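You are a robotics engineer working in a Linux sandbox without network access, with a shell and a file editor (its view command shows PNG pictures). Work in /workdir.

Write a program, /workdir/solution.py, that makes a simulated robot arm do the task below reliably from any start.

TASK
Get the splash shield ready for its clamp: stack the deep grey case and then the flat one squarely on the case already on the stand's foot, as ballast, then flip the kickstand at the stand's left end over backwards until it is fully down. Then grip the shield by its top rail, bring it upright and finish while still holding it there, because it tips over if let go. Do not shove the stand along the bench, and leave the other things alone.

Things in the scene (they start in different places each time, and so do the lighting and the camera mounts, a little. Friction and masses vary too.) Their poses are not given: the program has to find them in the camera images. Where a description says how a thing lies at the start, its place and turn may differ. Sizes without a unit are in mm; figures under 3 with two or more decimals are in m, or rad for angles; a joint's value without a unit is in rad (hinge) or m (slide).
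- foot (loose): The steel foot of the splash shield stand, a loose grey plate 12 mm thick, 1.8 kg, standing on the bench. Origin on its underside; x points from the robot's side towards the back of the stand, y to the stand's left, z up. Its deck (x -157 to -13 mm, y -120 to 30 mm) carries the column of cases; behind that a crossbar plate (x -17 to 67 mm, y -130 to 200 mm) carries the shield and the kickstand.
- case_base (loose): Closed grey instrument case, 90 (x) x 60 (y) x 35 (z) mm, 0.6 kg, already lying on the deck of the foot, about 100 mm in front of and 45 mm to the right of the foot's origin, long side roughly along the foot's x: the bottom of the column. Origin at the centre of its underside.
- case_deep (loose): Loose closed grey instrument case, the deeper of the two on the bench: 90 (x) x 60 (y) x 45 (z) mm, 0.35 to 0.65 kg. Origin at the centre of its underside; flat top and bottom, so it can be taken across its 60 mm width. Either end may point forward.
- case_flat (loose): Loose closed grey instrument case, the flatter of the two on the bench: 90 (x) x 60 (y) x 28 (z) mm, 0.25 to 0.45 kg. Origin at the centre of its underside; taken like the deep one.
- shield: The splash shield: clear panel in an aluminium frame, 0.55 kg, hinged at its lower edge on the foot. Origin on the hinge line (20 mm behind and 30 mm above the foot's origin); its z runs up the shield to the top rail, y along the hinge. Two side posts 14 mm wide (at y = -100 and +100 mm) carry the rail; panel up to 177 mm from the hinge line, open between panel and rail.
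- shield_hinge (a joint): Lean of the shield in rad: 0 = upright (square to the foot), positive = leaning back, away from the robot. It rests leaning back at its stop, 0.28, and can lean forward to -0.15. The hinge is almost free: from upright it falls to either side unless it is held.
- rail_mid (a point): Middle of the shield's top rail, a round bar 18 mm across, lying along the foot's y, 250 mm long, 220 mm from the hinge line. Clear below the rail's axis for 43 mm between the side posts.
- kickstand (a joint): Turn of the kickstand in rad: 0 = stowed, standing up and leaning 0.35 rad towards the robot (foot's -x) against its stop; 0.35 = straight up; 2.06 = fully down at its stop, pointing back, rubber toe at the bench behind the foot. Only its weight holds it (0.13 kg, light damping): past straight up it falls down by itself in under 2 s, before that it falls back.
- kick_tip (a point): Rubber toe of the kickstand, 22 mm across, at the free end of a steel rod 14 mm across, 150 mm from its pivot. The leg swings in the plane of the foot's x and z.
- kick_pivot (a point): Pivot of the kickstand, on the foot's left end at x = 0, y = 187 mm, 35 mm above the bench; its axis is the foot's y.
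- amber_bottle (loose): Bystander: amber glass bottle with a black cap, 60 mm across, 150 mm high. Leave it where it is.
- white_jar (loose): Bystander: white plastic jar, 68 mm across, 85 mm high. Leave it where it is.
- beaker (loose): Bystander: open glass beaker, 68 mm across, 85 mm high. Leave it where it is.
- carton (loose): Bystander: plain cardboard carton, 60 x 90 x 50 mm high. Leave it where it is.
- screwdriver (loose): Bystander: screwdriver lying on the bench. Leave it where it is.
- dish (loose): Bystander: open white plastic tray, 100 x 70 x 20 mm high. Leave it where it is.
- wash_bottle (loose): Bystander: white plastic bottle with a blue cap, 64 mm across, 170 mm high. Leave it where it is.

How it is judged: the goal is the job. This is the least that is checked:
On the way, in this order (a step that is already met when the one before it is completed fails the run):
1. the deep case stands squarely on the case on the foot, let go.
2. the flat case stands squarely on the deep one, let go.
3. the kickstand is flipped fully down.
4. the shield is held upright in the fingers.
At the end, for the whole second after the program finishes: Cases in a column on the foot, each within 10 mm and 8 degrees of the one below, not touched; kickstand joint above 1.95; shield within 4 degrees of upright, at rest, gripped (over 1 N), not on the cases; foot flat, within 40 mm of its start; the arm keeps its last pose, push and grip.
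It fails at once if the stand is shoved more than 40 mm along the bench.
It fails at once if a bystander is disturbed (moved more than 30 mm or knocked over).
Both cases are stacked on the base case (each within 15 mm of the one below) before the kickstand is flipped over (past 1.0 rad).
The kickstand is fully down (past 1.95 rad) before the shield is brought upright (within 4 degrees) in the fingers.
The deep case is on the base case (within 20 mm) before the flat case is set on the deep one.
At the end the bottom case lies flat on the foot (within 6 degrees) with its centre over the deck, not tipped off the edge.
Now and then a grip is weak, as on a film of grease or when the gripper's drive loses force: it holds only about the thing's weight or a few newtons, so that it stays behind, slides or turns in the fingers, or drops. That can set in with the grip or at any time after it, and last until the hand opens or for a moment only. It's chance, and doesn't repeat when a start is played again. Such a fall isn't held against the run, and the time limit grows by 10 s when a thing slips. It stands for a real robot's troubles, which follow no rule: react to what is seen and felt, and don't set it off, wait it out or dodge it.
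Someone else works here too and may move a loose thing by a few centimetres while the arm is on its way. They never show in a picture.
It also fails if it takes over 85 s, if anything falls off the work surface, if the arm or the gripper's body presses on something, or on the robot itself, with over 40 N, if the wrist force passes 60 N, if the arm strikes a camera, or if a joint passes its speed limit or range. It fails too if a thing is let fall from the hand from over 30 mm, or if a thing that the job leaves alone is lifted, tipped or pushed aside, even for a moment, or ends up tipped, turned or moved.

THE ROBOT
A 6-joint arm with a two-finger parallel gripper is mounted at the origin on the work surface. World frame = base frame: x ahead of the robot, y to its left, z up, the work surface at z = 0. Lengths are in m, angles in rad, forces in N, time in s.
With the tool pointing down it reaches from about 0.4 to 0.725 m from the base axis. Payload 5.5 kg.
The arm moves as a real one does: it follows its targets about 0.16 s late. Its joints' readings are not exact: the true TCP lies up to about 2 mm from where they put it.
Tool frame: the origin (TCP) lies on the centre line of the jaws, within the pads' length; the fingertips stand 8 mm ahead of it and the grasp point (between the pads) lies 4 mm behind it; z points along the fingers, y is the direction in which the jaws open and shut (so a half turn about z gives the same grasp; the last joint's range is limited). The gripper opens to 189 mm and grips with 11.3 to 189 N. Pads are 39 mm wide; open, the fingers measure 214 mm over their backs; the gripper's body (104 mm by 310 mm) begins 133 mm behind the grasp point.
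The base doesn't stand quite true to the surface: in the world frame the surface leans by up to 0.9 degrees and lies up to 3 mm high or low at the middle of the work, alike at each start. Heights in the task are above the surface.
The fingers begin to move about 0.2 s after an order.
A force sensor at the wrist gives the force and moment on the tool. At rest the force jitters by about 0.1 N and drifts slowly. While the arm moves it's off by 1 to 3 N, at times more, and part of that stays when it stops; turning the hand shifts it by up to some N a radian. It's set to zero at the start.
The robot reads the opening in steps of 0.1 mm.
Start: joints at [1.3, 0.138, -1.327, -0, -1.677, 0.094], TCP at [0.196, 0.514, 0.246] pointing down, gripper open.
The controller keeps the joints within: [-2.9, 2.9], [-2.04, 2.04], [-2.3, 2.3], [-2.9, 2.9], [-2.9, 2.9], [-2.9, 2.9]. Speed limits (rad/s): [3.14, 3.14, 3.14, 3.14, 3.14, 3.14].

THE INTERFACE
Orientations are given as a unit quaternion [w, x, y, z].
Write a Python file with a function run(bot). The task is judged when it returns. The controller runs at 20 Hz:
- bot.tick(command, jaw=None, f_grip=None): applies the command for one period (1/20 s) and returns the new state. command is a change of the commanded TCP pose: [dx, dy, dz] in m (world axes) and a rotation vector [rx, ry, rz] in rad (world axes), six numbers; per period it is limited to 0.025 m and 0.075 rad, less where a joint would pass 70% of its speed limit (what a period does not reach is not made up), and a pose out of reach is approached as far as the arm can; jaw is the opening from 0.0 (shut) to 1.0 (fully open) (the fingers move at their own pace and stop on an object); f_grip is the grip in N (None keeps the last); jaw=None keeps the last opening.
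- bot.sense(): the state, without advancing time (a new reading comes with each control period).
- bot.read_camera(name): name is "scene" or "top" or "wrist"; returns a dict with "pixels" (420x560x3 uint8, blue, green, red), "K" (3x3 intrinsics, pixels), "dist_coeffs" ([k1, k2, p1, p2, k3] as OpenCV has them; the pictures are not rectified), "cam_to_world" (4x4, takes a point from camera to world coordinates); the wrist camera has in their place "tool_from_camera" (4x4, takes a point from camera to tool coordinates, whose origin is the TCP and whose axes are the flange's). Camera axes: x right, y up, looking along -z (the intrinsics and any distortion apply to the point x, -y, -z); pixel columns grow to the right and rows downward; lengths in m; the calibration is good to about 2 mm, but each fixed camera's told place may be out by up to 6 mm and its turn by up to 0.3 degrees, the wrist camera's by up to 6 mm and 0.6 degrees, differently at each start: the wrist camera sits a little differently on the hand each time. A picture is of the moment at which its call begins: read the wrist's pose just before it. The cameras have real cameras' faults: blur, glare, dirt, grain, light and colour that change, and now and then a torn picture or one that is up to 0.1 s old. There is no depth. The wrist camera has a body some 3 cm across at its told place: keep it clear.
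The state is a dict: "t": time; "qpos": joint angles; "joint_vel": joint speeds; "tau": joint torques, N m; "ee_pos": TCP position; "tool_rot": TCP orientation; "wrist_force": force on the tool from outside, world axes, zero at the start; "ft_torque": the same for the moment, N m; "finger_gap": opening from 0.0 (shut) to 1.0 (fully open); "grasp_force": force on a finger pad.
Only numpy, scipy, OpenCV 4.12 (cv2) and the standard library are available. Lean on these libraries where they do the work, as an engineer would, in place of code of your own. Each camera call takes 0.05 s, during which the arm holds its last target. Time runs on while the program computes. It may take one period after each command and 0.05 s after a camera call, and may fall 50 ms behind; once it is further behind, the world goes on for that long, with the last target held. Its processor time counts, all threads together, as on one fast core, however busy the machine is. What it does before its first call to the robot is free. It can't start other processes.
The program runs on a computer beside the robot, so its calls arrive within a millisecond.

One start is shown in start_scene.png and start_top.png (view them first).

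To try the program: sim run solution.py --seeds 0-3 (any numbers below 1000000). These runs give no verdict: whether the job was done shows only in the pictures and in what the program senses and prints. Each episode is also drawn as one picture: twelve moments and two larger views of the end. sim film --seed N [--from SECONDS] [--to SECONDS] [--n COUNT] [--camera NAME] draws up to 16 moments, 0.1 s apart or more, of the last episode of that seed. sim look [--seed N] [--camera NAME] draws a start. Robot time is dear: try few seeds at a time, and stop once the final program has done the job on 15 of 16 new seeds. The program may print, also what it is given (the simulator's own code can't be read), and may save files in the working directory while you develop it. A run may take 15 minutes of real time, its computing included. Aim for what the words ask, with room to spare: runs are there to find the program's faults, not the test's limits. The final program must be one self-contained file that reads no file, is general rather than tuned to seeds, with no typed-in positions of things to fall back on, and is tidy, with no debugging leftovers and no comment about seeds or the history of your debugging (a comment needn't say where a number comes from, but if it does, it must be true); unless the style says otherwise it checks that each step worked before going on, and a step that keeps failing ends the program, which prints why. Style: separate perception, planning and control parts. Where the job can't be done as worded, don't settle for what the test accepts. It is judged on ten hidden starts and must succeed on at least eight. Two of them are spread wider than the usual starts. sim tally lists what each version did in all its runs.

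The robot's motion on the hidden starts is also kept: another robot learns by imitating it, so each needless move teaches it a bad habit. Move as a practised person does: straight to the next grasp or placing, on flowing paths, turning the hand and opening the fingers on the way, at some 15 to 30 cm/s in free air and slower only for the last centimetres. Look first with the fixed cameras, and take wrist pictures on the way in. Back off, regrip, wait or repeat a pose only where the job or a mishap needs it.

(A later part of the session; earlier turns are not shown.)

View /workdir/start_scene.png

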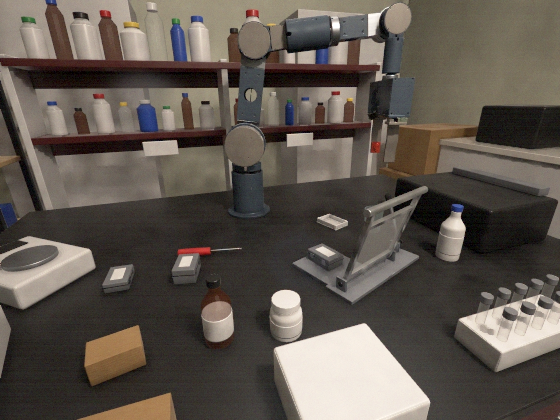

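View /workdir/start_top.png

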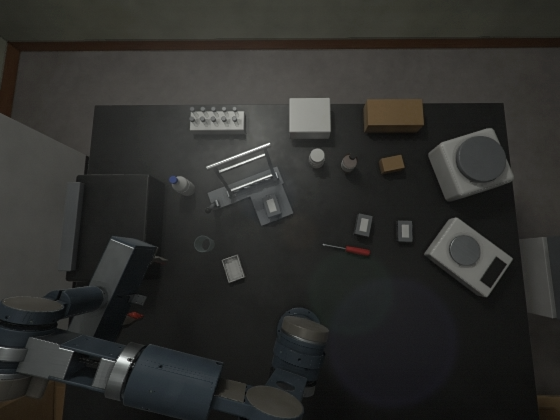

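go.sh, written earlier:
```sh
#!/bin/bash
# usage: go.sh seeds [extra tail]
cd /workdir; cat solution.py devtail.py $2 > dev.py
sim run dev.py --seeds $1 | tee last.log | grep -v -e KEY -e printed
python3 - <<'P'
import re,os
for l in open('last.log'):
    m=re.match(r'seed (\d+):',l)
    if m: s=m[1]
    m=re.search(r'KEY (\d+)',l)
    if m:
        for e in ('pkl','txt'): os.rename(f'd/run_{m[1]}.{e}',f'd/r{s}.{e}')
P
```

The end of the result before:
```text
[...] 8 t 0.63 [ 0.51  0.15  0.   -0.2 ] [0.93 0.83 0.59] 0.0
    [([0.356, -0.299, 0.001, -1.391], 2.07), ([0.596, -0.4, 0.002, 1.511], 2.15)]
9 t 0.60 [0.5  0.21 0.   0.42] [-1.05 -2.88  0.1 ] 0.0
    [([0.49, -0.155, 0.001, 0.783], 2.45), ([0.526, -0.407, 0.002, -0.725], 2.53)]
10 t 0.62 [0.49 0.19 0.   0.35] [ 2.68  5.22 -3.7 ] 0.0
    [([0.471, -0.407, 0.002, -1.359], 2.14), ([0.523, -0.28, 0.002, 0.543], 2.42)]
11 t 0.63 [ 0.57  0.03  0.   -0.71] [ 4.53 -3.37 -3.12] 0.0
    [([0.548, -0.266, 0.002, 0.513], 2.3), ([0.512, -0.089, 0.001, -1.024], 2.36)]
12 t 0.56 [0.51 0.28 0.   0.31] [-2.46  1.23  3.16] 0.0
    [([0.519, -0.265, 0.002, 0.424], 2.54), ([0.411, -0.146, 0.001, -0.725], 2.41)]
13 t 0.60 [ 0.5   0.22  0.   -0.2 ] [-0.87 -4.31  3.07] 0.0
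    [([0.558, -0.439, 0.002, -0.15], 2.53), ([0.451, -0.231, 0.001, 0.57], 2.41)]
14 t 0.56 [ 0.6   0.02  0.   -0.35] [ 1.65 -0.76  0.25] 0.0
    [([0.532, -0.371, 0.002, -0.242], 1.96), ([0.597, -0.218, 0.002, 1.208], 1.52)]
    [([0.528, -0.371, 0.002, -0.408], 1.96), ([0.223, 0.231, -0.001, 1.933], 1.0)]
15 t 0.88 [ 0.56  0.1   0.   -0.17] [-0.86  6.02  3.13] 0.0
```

```bash
cd /workdir; ./go.sh 1; cat d/r1.txt
```

```text
seed 1: ran (26.12 s, 0.28 s of it while the program computed)
  peaks (forces smoothed over 0.04 s; joint_speed as a share of its limit): {'wrist_N': 19.08, 'joint_speed': 0.26}
    the flat case slipped out of the hand
    final 1.03398409518354 0.914456307888031 0.017731279168434453 15.00297725200653
seed 1 drawn, picture: /workdir/pics/film_19_1.png
1 run
0.00 pair [ 577.1 -102.6    1.8  241.7] 2.59 [ 417.  -483.3    1.3  663.9] 2.54
0.00 plan [ 577.1 -102.6   93.8  241.7    0. ] (np.float64(0.0), 0, False) 1
1.57   obs stand sh 0.69 [ 3.7 -9.5  0. ] 0.86 True [496.6 200.    0.9 550. ]
1.57   obs base case sh 0.95 [ 0.6 -3.5  0. ] 1.02 True [434.6 105.4  12.9 521.6]
1.82   obs stand sh 0.74 [ 0.5 -1.5  0. ] 0.93 True [496.9 199.    0.9 550. ]
1.82   obs base case sh 1.00 [-0.6  0.   0. ] 1.14 True [434.2 105.4  12.9 521.6]
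2.08   obs stand sh 0.82 [ 0.  -0.5  0. ] 0.96 True [496.9 198.6   0.9 550. ]
2.08   obs base case sh 0.90 [-1.  1.  0.] 1.15 True [433.5 106.1  12.9 521.6]
2.33   obs stand sh 0.85 [-0.9  0.4  0. ] 1.06 True [496.3 198.9   0.9 550. ]
2.33   obs base case sh 0.75 [0. 0. 0.] 0.95 True [433.5 106.1  12.9 521.6]
2.58   obs stand sh 0.77 [-0.4  0.   0. ] 0.99 True [496.  198.9   0.9 550. ]
2.58   obs base case sh 0.85 [-0.9  0.5 17.8] 1.03 True [432.9 106.4  12.9 534.1]
2.83   obs stand sh 0.77 [-0.4 -0.4  0. ] 0.92 True [495.7 198.6   0.9 550. ]
2.83   obs base case sh 1.00 [ -0.9   0.5 -17.4] 1.23 True [432.2 106.8  12.9 521.9]
3.08   obs deep case sh 1.00 [-0.5 -2.4 18. ] 1.33 True [ 580.  -113.3    1.8  257.8]
3.33   obs deep case sh 1.00 [-0.4  0.   0. ] 1.28 True [ 579.7 -113.3    1.8  257.8]
3.48   obs deep case sh 0.90 [0. 0. 0.] 1.16 True [ 579.7 -113.3    1.8  257.8]
4.72 PICK True gap 60.0 f 25.0 lag [ 0.4  0.2  0.9 -0.  -0.1] 
4.72 plan [432.2 106.8  96.9 521.9   0. ] (np.float64(0.0), 0, False) 1
4.92   hand [ -0.5  -0.2 -27.   -9.5] True [ -0.5  -0.2 -27.   -9.5] 1.00 [  1.5  -0.5 -22.6   0. ] 1.06
5.67   obs base case sh 1.00 [-2.3  0.4  0. ] 0.33 [-2.3  0.4  0. ] 0.33 True [431.5 106.9  12.9 521.9]
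5.92   hand [ -0.5  -0.2 -27.   -9.5] True [ -0.5  -0.2 -27.   -9.5] 0.97 [  1.6  -0.5 -22.6  -9.5] 1.04
5.92   obs base case sh 0.70 [-0.4 -0.4 13.5] 0.38 [-0.4 -0.4 13.5] 0.38 True [431.4 106.8  12.9 525.9]
6.08   hand [ -0.5   0.  -27.    0. ] True [ -0.5   0.  -27.    0. ] 0.94 [  1.8  -0.5 -22.6  -9.5] 1.02
6.97 feel True [432.2 107.2  75.6] [-6.3 -5.7 -7.2 -6.4 -6.  -6.2 -6.3 -5.6 -5.7 -2.7]
6.97 PLACE True gap 60.0 f 25.0 lag [ 0.4  0.2  2.4 -0.2 -0.1] 
7.28   obs deep case sh 1.00 [  0.   -0.3 -19.1] 1.16 True [431.8 106.7  47.9 508.7]
7.28 STANDS_SQUARE True gap 76.2 f 0.0 lag [-0.1  0.  -0.3 -0.1 -0. ] [  0.4  -0.1  35.  -17.2]
7.28 plan [ 420.3 -491.8   88.3  663.9    0. ] (np.float64(0.03), 0, False) 6
7.53   obs deep case sh 1.00 [-0.2  0.2  9.5] 1.12 True [431.6 106.9  47.9 515.4]
7.78   obs stand sh 0.62 [0.6 0.  0. ] 0.72 True [496.  198.6   0.9 550. ]
7.78   obs deep case sh 1.00 [-0.3  0.  21.2] 1.09 True [431.4 106.9  47.9 530.2]
8.03   obs stand sh 0.62 [0. 0. 0.] 0.78 True [496.  198.6   0.9 550. ]
8.03   obs deep case sh 0.90 [ -0.6   1.2 -11.2] 0.84 True [431.  107.7  47.9 522.4]
8.28   obs deep case sh 0.90 [-0.3  0.3 34.2] 0.69 [-0.3  0.3 34.2] 0.69 True [430.8 107.9  47.9 543.6]
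8.53   obs deep case sh 1.00 [1.3 1.3 0. ] 0.60 [1.3 1.3 0. ] 0.60 True [431.6 108.7  47.9 543.6]
9.97   obs flat case sh 0.60 [ -1.4  -2.1 -26.4] 0.71 True [ 419.1 -493.7    1.3  640.2]
10.97 PICK True gap 60.0 f 25.0 lag [ 0.5 -0.1  1.1  0.2 -0.9] 
10.97 plan [431.6 108.7 136.9 543.6   0. ] (np.float64(0.0), 0, False) 1
11.18   hand [  0.   -0.3 -22.  -10. ] True [  0.   -0.3 -22.  -10. ] 1.02 [  1.6  -0.5 -18.2   0. ] 1.10
11.53 PLACE False gap 3.4 f 0.0 lag [ -4.  -14.9 -39.8  -1.1   7.7] 
11.53 plan [ 383.3 -511.8  170.   634.3    0. ] (np.float64(0.0), 0, False) 1
12.53 FALLEN [ 408.1 -479.7    1.2  643.5] 1.3814285290241242
12.53 plan [ 408.1 -479.7   88.2  643.5    0. ] (np.float64(0.0), 0, False) 1
12.78   obs flat case sh 1.00 [0. 0. 0.] 1.39 True [ 408.1 -479.7    1.2  643.5]
12.93   obs flat case sh 1.00 [ 0.  -0.4  0. ] 1.37 True [ 408.1 -480.     1.2  643.5]
14.12 PICK True gap 60.0 f 25.0 lag [ 0.1 -0.3  0.9  0.2 -0.7] 
14.12 plan [431.6 108.7 136.9 543.6   0. ] (np.float64(0.0), 0, False) 1
14.32   hand [  0.8   0.  -22.    0. ] True [  0.8   0.  -22.    0. ] 1.02 [  1.6  -0.3 -19.8   0. ] 1.12
16.07   obs deep case sh 0.60 [-2.9 -1.8  0. ] 0.52 True [430.7 108.1  47.9 543.6]
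16.32   hand [  0.5   0.  -22.   -9.9] True [  0.5   0.  -22.   -9.9] 1.00 [  1.6  -0.3 -19.8   0. ] 1.06
16.32   obs deep case sh 1.00 [  1.    1.7 -12.7] 0.71 [  1.    1.7 -12.7] 0.71 True [431.4 109.3  47.9 534.7]
16.48   hand [  0.5  -0.3 -22.   -9.9] True [  0.5  -0.3 -22.   -9.9] 0.99 [  1.6  -0.3 -19.8  -9.9] 1.05
16.48   obs deep case sh 1.00 [-1.  -1.  36.5] 0.72 [-1.  -1.  36.5] 0.72 True [430.7 108.6  47.9 560.3]
16.62   hand [  0.5  -0.3 -22.   -9.9] True [  0.5  -0.3 -22.   -9.9] 0.96 [  2.1  -0.5 -18.2  -9.9] 1.03
16.62   obs deep case sh 1.00 [  0.3  -0.6 -23.6] 0.63 [  0.3  -0.6 -23.6] 0.63 True [430.9 108.2  47.9 545.3]
17.52 feel True [431.  108.  115.6] [-3.8 -0.8 -2.9 -5.1 -4.  -4.1 -3.7 -3.3 -2.7  0. ]
17.52 PLACE True gap 60.0 f 25.0 lag [ 0.7 -0.2  2.4 -0.2 -1. ] 
17.82   obs flat case sh 1.00 [-0.3  0.3 -9.9] 1.03 True [431.4 108.3  92.9 536.4]
17.82 STANDS_SQUARE True gap 76.2 f 0.0 lag [-0.1 -0.  -0.6 -0.1 -0.8] [ 0.5  0.  45.  -9. ]
17.82 plan [ 280.6  286.   170.8 2120.8    0. ] (np.float64(0.0), 0, False) 1
18.07   obs stand sh 0.64 [0. 0. 0.] 0.76 True [496.  198.6   0.9 550. ]
18.32   obs stand sh 0.67 [0. 0. 0.] 0.80 True [496.  198.6   0.9 550. ]
18.57   obs stand sh 0.69 [0. 0. 0.] 0.84 True [496.  198.6   0.9 550. ]
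18.82   obs stand sh 0.72 [-0.4  0.   3.6] 0.83 True [495.8 198.6   0.9 552.2]
19.07   obs stand sh 0.62 [0.4 0.  0. ] 0.77 True [495.9 198.6   0.9 552.2]
19.32   obs stand sh 0.62 [0.4 0.  0. ] 0.75 True [496.1 198.6   0.9 552.2]
19.57   obs stand sh 0.67 [0.4 0.  0. ] 0.76 True [496.3 198.6   0.9 552.2]
19.82   obs stand sh 0.59 [0.4 0.  0. ] 0.71 True [496.5 198.6   0.9 552.2]
21.12 PUSH_KICKSTAND None gap 82.1 f 0.1 lag [-18.9 -10.    0.2   3.7   3.4] 
21.12 plan [ 565.3  241.   279.3 2123.     0. ] (np.float64(0.0), 0, False) 1
21.82   kick 0.58 0.46 0.32 0.53
22.12   obs stand sh 0.62 [ 1. -1.  0.] 0.68 True [496.9 198.2   0.9 552.2]
22.27   obs stand sh 0.72 [ 0. -1.  0.] 0.82 True [496.9 197.6   0.9 552.2]
22.43 REACH_RAIL True gap 82.1 f 0.0 lag [-31.2  18.9   0.9   1.2  -1.7] 
24.77 RAISE_SHIELD True gap 17.7 f 15.0 lag [-0.1  0.8  0.5  0.6  0.1]
```

View /workdir/pics/film_19_1.png

```bash
cd /workdir; cat > tk.py <<'E'
import pickle,sys,numpy as np
np.set_printoptions(precision=1,suppress=True,linewidth=200)
R=pickle.load(open(f'd/r{sys.argv[1]}.pkl','rb'))
for s,c,j in R['ticks']:
    if float(sys.argv[2])<=s['t']<=float(sys.argv[3]): print('%.2f'%s['t'],s['ee_pos']*1000,c*1000,'F',s['wrist_force'],'gap %.1f f %.1f'%(s['finger_gap']*189,s['grasp_force']),j and round(j,2))
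E
python3 tk.py 1 5.9 7.4; echo; python3 tk.py 1 10.3 11.9; echo; python3 tk.py 1 22.4 25; sim tally
```

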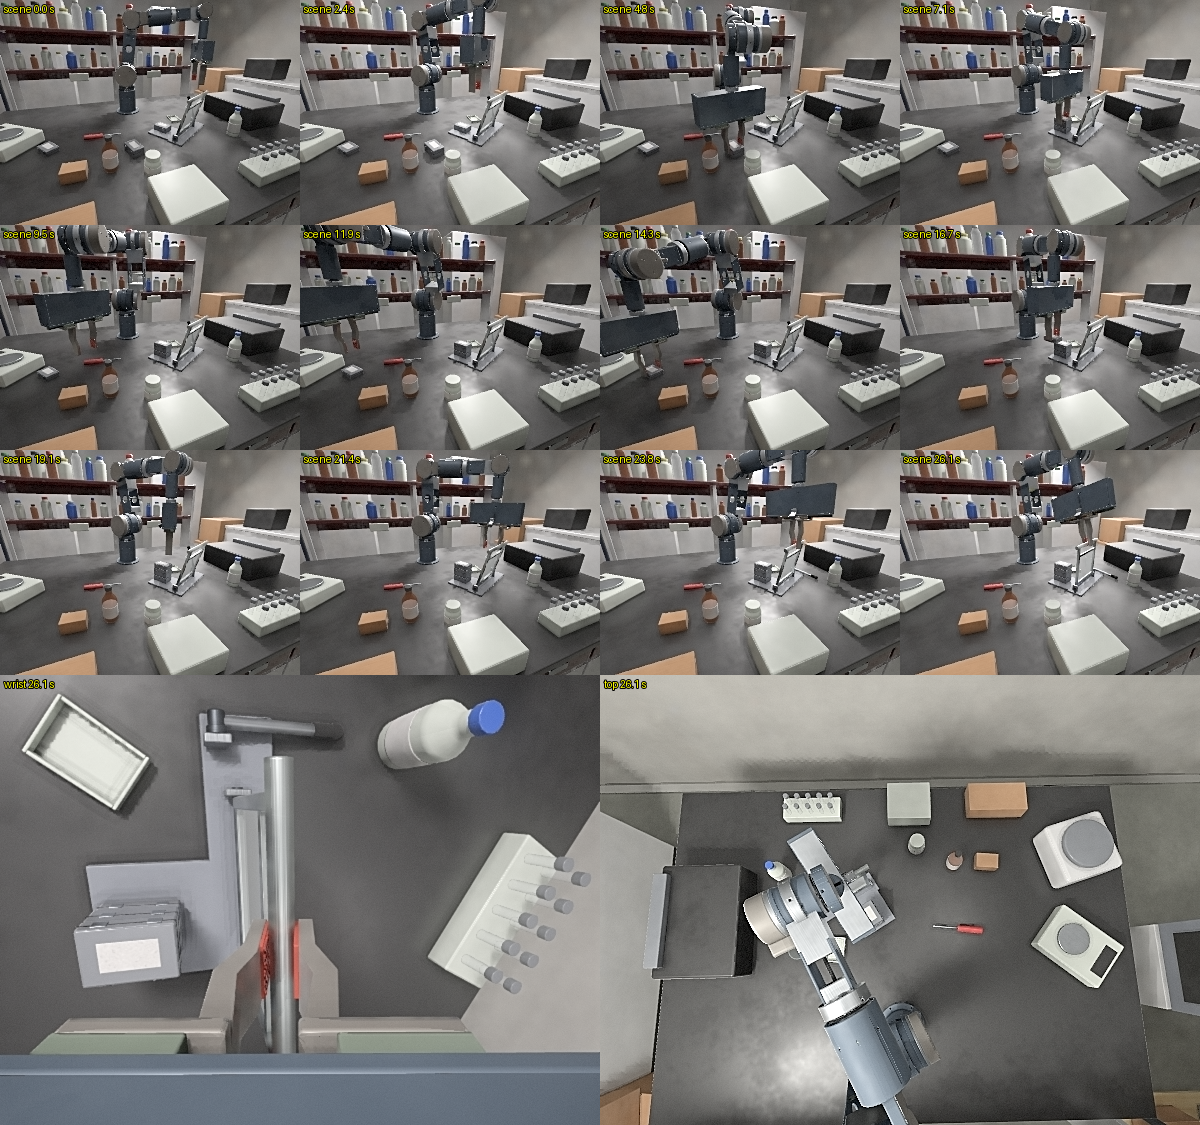

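```text
5.92 [500.6   7.7 100.2] [-10.9  16.1   0.    0.   -0.   19.3] F [-3.6 -0.8 -7.5] gap 60.0 f 25.0 0.0
6.03 [485.4  30.5 100.3] [-10.8  16.1   0.    0.    0.   19.9] F [-3.8  1.6 -5. ] gap 60.0 f 25.0 0.0
6.08 [479.   40.1 100.3] [-10.6  15.7   0.    0.    0.   21.1] F [-0.2 -5.8 -3.8] gap 60.0 f 25.0 0.0
6.17 [464.7  62.6 100.3] [-9.1 13.4  0.  -0.   0.  17.4] F [-4.6  2.1 -5. ] gap 60.0 f 25.0 0.0
6.22 [458.7  71.8 100.3] [-4.6  6.8  0.   0.  -0.   8.2] F [-3.3  0.5 -4.8] gap 60.0 f 25.0 0.0
6.28 [452.9  81.2 100.3] [-3.2  4.8 -0.5  0.   0.   5.8] F [-3.8  1.2 -4.8] gap 60.0 f 25.0 0.0
6.33 [447.6  89.4 100.2] [-1.9  2.9 -2.6  0.   0.   3.5] F [-4.9  1.4 -6.4] gap 60.0 f 25.0 0.0
6.38 [443.   95.8  99.7] [-0.9  1.3 -3.9  0.   0.   1.6] F [-4.4  3.1 -4.3] gap 60.0 f 25.0 0.0
6.42 [438.6 100.2  98. ] [-0.2  0.3 -4.  -0.   0.   0.4] F [-3.6  2.3 -3. ] gap 60.0 f 25.0 0.0
6.47 [435.7 103.1  94.8] [ 0. -0. -4.  0.  0.  0.] F [-3.9  0.4 -5.7] gap 60.0 f 25.0 0.0
6.53 [434.2 104.9  91. ] [ 0.  -0.  -3.8  0.   0.   0. ] F [-2.8  0.3 -6.3] gap 60.0 f 25.0 0.0
6.58 [433.5 106.   87.3] [ 0. -0. -2.  0.  0.  0.] F [-3.8  0.5 -5.7] gap 60.0 f 25.0 0.0
6.62 [433.3 106.6  84.2] [ 0.  -0.  -0.2  0.   0.   0. ] F [-2.3 -0.4 -7.2] gap 60.0 f 25.0 0.0
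6.67 [433.1 106.9  81.7] [ 0.   0.  -0.1  0.   0.   0. ] F [-2.9 -1.  -6.4] gap 60.0 f 25.0 0.0
6.72 [432.9 107.   79.9] [ 0.   0.  -0.4  0.   0.   0. ] F [-3.  -1.4 -6. ] gap 60.0 f 25.0 0.0
6.78 [432.6 107.1  78.7] [ 0.   0.  -0.4  0.   0.   0. ] F [-3.  -0.6 -6.2] gap 60.0 f 25.0 0.0
6.83 [432.5 107.1  77.7] [ 0.   0.  -0.4  0.   0.   0. ] F [-2.6 -0.5 -6.3] gap 60.0 f 25.0 0.0
6.88 [432.4 107.2  76.9] [ 0.   0.  -0.4  0.   0.   0. ] F [-2.  -0.6 -5.6] gap 60.0 f 25.0 0.0
6.92 [432.3 107.2  76.2] [ 0.   0.  -0.4  0.   0.   0. ] F [-2.9 -0.4 -5.7] gap 60.0 f 25.0 0.0
6.97 [432.2 107.2  75.6] [ 0.   0.  -0.4  0.   0.   0. ] F [-2.9  0.1 -2.7] gap 60.0 f 25.0 0.0
7.03 [432.2 107.2  75.5] [0.4 0.2 2.4 0.  0.  0. ] F [-6.7 -1.7 18.3] gap 60.0 f 25.0 0.43
7.08 [432.2 107.2  75.5] [0. 0. 0. 0. 0. 0.] F [-6.4 -2.3 19. ] gap 60.0 f 25.0 0.43
7.12 [432.2 107.2  75.5] [0. 0. 0. 0. 0. 0.] F [-6.4 -2.5 18.9] gap 60.0 f 25.0 0.43
7.17 [432.2 107.2  75.5] [0. 0. 0. 0. 0. 0.] F [-6.3 -2.5 18.8] gap 60.0 f 25.0 0.43
7.22 [432.1 107.3  75.3] [0. 0. 0. 0. 0. 0.] F [-2.3 -0.2  0.3] gap 66.5 f 0.0 0.43
7.28 [432.1 107.2  75.2] [0. 0. 0. 0. 0. 0.] F [-2.6 -1.3 -0.2] gap 76.2 f 0.0 0.43
7.38 [432.  107.2  75.1] [0.  0.  0.8 0.  0.  0. ] F [-2.5 -0.7  0.3] gap 81.3 f 0.0 0.43

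10.32 [ 420.1 -490.4   79.9] [ 0.   0.  -7.5  0.   0.   0. ] F [-2.3 -1.9 -0.5] gap 82.1 f 0.0 0.43
10.38 [ 422.1 -493.8   75.4] [ 0.   0.  -7.5  0.   0.   0. ] F [-0.1 -3.1  3.4] gap 82.1 f 0.0 0.43
10.43 [ 422.8 -495.4   68.8] [ 0.   0.  -7.5  0.   0.   0. ] F [-1.3 -2.4  2.3] gap 82.1 f 0.0 0.43
10.47 [ 422.5 -495.5   61. ] [ 0.   0.  -7.3  0.   0.   0. ] F [-0.6 -1.9  0.4] gap 82.1 f 0.0 0.43
10.53 [ 421.9 -495.2   52.6] [ 0.  0. -6.  0.  0.  0.] F [-1.8 -2.5 -0.2] gap 82.1 f 0.0 0.43
10.57 [ 421.3 -494.8   44.5] [ 0.   0.  -3.7  0.   0.   0. ] F [-2.  -0.4 -2. ] gap 82.1 f 0.0 0.43
10.62 [ 420.7 -494.4   37.4] [ 0.   0.  -1.4  0.   0.   0. ] F [-0.3 -1.3 -3.5] gap 82.1 f 0.0 0.43
10.68 [ 420.2 -494.    31.8] [ 0.   0.  -0.1  0.   0.   0. ] F [-2.9 -1.3 -2.1] gap 82.1 f 0.0 0.0
10.72 [ 419.9 -493.8   28.1] [0. 0. 0. 0. 0. 0.] F [-2.5 -0.7 -2.2] gap 82.1 f 0.0 0.0
10.78 [ 419.6 -493.6   26.1] [0. 0. 0. 0. 0. 0.] F [-2.7 -0.  -1.1] gap 82.1 f 0.0 0.0
10.82 [ 419.6 -493.6   25.1] [0. 0. 0. 0. 0. 0.] F [-2.3 -0.1 -0.2] gap 82.1 f 0.0 0.0
10.88 [ 419.5 -493.7   24.6] [0. 0. 0. 0. 0. 0.] F [-2.1 -0.4  0.2] gap 75.4 f 0.0 0.0
10.93 [ 419.5 -493.7   24.4] [0. 0. 0. 0. 0. 0.] F [-2.8  0.9  0.2] gap 63.5 f 1.7 0.0
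10.97 [ 419.6 -493.8   24.4] [0. 0. 0. 0. 0. 0.] F [-1.9 -0.2  2.6] gap 60.0 f 25.0 0.0
11.03 [ 419.6 -493.8   24.4] [0.  0.  0.2 0.  0.  0. ] F [-2.  -0.1  3.2] gap 60.0 f 25.0 0.0
11.07 [ 419.6 -493.8   24.4] [0.  0.  1.1 0.  0.  0. ] F [-2.1 -0.1  3.1] gap 60.0 f 25.0 0.0
11.12 [ 419.6 -493.8   24.4] [0.  0.  2.8 0.  0.  0. ] F [-2.  -0.1  3.1] gap 60.0 f 25.0 0.0
11.18 [ 419.6 -493.8   24.3] [0.  0.  8.6 0.  0.  0. ] F [-1.8 -0.6  1.4] gap 60.0 f 25.0 0.0
11.28 [ 416.9 -491.1   24.9] [ 0.   0.  14.1 -0.  -0.  -0. ] F [-3.2  1.9 -5.4] gap 60.0 f 25.0 0.0
11.32 [ 415.4 -489.6   28.2] [ 0.   0.4 12.   0.   0.  -0.1] F [-3.7  2.3 -8.8] gap 60.0 f 25.0 0.0
11.38 [ 415.4 -489.6   36.3] [ 0.   1.7 13.1 -0.   0.  -0.3] F [-2.4  0.2 -4.3] gap 58.5 f 7.0 0.0
11.43 [ 416.1 -490.3   47.3] [ 0.1  6.4 20.   0.   0.  -1. ] F [-0.6 -2.6 -3.6] gap 28.4 f 0.0 0.0
11.53 [ 415.5 -488.1   73.2] [ 0.2 12.  17.8  0.   0.  -1.9] F [-1.8 -4.1  2.7] gap 3.4 f 0.0 0.0
11.57 [ 415.5 -485.1   84.3] [ 0.   0.3  0.5  0.  -0.  -0. ] F [-3.4 -3.2 -0.3] gap 1.2 f 0.0 0.43
11.62 [ 415.5 -480.5   94.8] [ 0.   1.6  3.1 -0.  -0.  -0.3] F [-3.1 -0.3  3.5] gap 0.5 f 0.0 0.43
11.68 [ 416.  -476.9  102.9] [ 0.1  3.4  7.   0.   0.  -0.6] F [-3.1 -1.2  1.5] gap 0.5 f 0.0 0.43
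11.72 [ 416.6 -473.8  109.2] [ 0.1  4.4 10.2  0.   0.  -0.7] F [-2.6 -2.6 -0.2] gap 0.5 f 0.0 0.43
11.78 [ 417.  -470.4  116. ] [ 0.1  3.8 11.3 -0.  -0.  -0.6] F [-2.  -1.3 -2.3] gap 7.0 f 0.0 0.43
11.82 [ 417.5 -466.7  124.5] [ 0.   2.2 10.1  0.  -0.  -0.3] F [-1.5  0.3 -1.4] gap 19.1 f 0.0 0.43
11.88 [ 418.  -463.2  134.3] [-0.3  0.1  7.4  0.   0.  -0.1] F [-3.5  0.4  1.4] gap 33.0 f 0.0 0.43

22.43 [520.  266.9 280.2] [ 8.8 -4.9  0.   0.   0.   0. ] F [2.  2.7 0.3] gap 82.1 f 0.0 0.43
22.48 [530.9 261.  280.3] [ 6.6 -3.7 -0.3  0.  -0.1  0. ] F [3.8 2.4 1.3] gap 82.1 f 0.0 0.43
22.52 [540.9 255.4 280.1] [ 4.3 -2.5 -1.8  0.3 -0.4 -0. ] F [3.9 1.8 1.1] gap 82.1 f 0.0 0.43
22.57 [549.2 250.7 279.6] [ 2.2 -1.4 -4.2  0.6 -1.   0. ] F [5.8 3.4 1.7] gap 82.1 f 0.0 0.43
22.62 [555.2 246.7 278.3] [ 0.6 -0.7 -6.4  0.9 -1.5 -0. ] F [5.2 2.6 2.4] gap 82.1 f 0.0 0.43
22.68 [558.2 243.3 275.6] [-0.2 -0.3 -7.4  1.1 -1.7  0. ] F [ 0.1 -0.6 -4.3] gap 82.1 f 0.0 0.43
22.73 [562.4 242.3 273.6] [-0.4 -0.2 -7.5  1.1 -1.7  0. ] F [2.8 0.  8.8] gap 82.1 f 0.0 0.43
22.77 [565.1 241.9 267.7] [-0.3 -0.2 -7.1  1.  -1.6  0. ] F [4.6 3.3 2.6] gap 82.1 f 0.0 0.43
22.82 [565.8 241.4 260.4] [-0.3 -0.2 -5.5  0.8 -1.3  0. ] F [3.1 3.4 0.4] gap 82.1 f 0.0 0.43
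22.88 [566.  240.9 253.4] [-0.1 -0.1 -3.1  0.4 -0.7  0. ] F [ 2.1  3.4 -0.6] gap 82.1 f 0.0 0.43
22.93 [565.9 240.6 247.5] [-0.  -0.  -1.   0.1 -0.2  0. ] F [ 2.1  3.8 -0.9] gap 82.1 f 0.0 0.0
22.98 [565.7 240.4 242.9] [-0. -0. -0.  0. -0.  0.] F [ 2.4  3.5 -0.6] gap 82.1 f 0.0 0.0
23.02 [565.3 240.1 239.8] [0. 0. 0. 0. 0. 0.] F [ 1.9  3.5 -1.8] gap 82.1 f 0.0 0.0
23.07 [564.9 239.8 238. ] [0. 0. 0. 0. 0. 0.] F [ 1.4  3.9 -1.1] gap 82.1 f 0.0 0.0
23.12 [564.6 239.5 237. ] [0. 0. 0. 0. 0. 0.] F [ 1.1  3.4 -0.9] gap 75.4 f 0.0 0.0
23.18 [564.4 239.3 236.5] [0. 0. 0. 0. 0. 0.] F [1.9 3.3 0.1] gap 63.5 f 0.0 0.0
23.23 [564.3 239.2 236.2] [0. 0. 0. 0. 0. 0.] F [1.8 3.3 0.3] gap 49.4 f 0.0 0.0
23.27 [564.1 239.3 236. ] [0. 0. 0. 0. 0. 0.] F [1.4 3.6 0.3] gap 34.7 f 0.0 0.0
23.32 [564.  239.4 235.9] [0. 0. 0. 0. 0. 0.] F [10.7  9.1  2.1] gap 19.8 f 0.2 0.0
23.38 [564.  239.4 235.9] [0. 0. 0. 0. 0. 0.] F [2.5 4.9 2.2] gap 17.7 f 15.0 0.0
23.43 [564.  239.3 235.9] [-0.2 -0.1  0.1  0.5 -0.8  0. ] F [2.5 5.2 2.9] gap 17.7 f 15.0 0.0
23.48 [564.  239.3 235.9] [-1.  -0.6  0.3  3.1 -5.   0. ] F [3.1 5.9 4.4] gap 17.7 f 15.0 0.0
23.52 [563.8 239.2 236. ] [ -2.2  -1.3   0.7   6.5 -10.5  -0. ] F [3.7 8.2 6.8] gap 17.7 f 15.0 0.0
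23.57 [563.2 238.8 236.1] [ -2.8  -1.7   0.8   8.4 -13.6   0. ] F [4.3 7.6 8.3] gap 17.7 f 15.0 0.0
23.62 [561.8 238.  236.6] [ -2.9  -1.8   0.8   8.6 -13.9  -0. ] F [4.  6.6 6.8] gap 17.7 f 15.0 0.0
23.68 [559.8 236.8 237.2] [ -2.9  -1.8   0.8   8.6 -13.9   0. ] F [2.9 6.1 4.5] gap 17.7 f 15.0 0.0
23.73 [557.2 235.2 238. ] [ -2.9  -1.8   0.7   8.6 -13.9  -0. ] F [0.6 5.4 1.4] gap 17.7 f 15.0 0.0
23.77 [554.4 233.6 238.7] [ -2.9  -1.8   0.6   8.6 -13.9   0. ] F [1.7 4.8 0.7] gap 17.7 f 15.0 0.0
23.82 [551.6 231.8 239.4] [ -2.9  -1.8   0.6   8.6 -13.9   0. ] F [ 1.9  4.5 -1. ] gap 17.7 f 15.0 0.0
23.88 [548.6 230.  240.1] [ -2.9  -1.8   0.5   8.6 -13.9  -0. ] F [ 0.9  5.8 -1.4] gap 17.7 f 15.0 0.0
23.93 [545.7 228.3 240.7] [ -2.9  -1.8   0.5   8.6 -13.9  -0. ] F [ 0.9  4.7 -1.8] gap 17.7 f 15.0 0.0
23.98 [542.7 226.5 241.3] [ -2.9  -1.8   0.4   8.6 -13.9   0. ] F [ 1.7  6.8 -1.5] gap 17.7 f 15.0 0.0
24.02 [539.8 224.7 241.8] [ -2.9  -1.8   0.4   8.6 -13.9  -0. ] F [ 0.8  6.3 -3. ] gap 17.7 f 15.0 0.0
24.07 [536.8 222.9 242.2] [ -2.9  -1.8   0.3   8.6 -13.9   0. ] F [ 0.   5.7 -2.6] gap 17.7 f 15.0 0.0
24.12 [533.8 221.1 242.6] [ -2.9  -1.8   0.2   8.6 -13.9  -0. ] F [-0.   5.1 -2.7] gap 17.7 f 15.0 0.0
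24.18 [530.8 219.3 242.9] [ -2.9  -1.8   0.2   8.6 -13.9   0. ] F [-0.1  5.7 -1.7] gap 17.7 f 15.0 0.0
24.23 [527.9 217.4 243.2] [ -2.9  -1.8   0.1   8.5 -13.7   0. ] F [-0.8  5.9 -3. ] gap 17.7 f 15.0 0.0
24.27 [524.9 215.6 243.4] [ -2.4  -1.4   0.1   6.8 -11.    0. ] F [ 0.8  5.  -2.7] gap 17.7 f 15.0 0.0
24.32 [521.9 213.9 243.6] [-1.2 -0.7  0.   3.5 -5.6 -0. ] F [-0.2  3.1 -4.9] gap 17.7 f 15.0 0.0
24.38 [519.4 212.3 243.7] [-0.2 -0.1  0.   0.7 -1.1  0. ] F [-1.4  4.2 -5.8] gap 17.7 f 15.0 0.0
24.43 [517.4 211.1 243.7] [-0. -0.  0.  0. -0.  0.] F [-1.2  3.8 -5.7] gap 17.7 f 15.0 0.0
24.48 [516.4 210.5 243.7] [0. 0. 0. 0. 0. 0.] F [-1.4  5.3 -4.4] gap 17.7 f 15.0 0.0
24.52 [515.9 210.2 243.7] [0. 0. 0. 0. 0. 0.] F [-1.2  6.5 -3.2] gap 17.7 f 15.0 0.0
24.57 [515.7 210.1 243.7] [0. 0. 0. 0. 0. 0.] F [-1.8  7.1 -1.7] gap 17.7 f 15.0 0.0
24.62 [515.7 210.1 243.7] [0. 0. 0. 0. 0. 0.] F [-2.   7.9 -0.6] gap 17.7 f 15.0 0.0
24.68 [515.7 210.  243.7] [0. 0. 0. 0. 0. 0.] F [-1.7  7.9 -0.2] gap 17.7 f 15.0 0.0
24.73 [515.7 210.  243.7] [0. 0. 0. 0. 0. 0.] F [-1.7  7.9  0.4] gap 17.7 f 15.0 0.0
24.77 [515.7 210.  243.7] [0. 0. 0. 0. 0. 0.] F [-1.6  7.9  0.4] gap 17.7 f 15.0 0.0
version 1, probe.py: 1 runs, on seeds 0; peak wrist force 0 N, highest fall 0 mm, largest shift of a thing to be left alone 0 mm
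version 2, probe.py: 16 runs, on seeds 0-15; peak wrist force 0 N, highest fall 0 mm, largest shift of a thing to be left alone 0 mm
version 3, probe2.py: 1 runs, on seeds 0; peak wrist force 25 N, highest fall 0 mm, largest shift of a thing to be left alone 0 mm
version 4, dev.py: 1 runs, on seeds 1; peak wrist force 19 N, highest fall 0 mm, largest shift of a thing to be left alone 0 mm
The program as it stands hasn't run.
```

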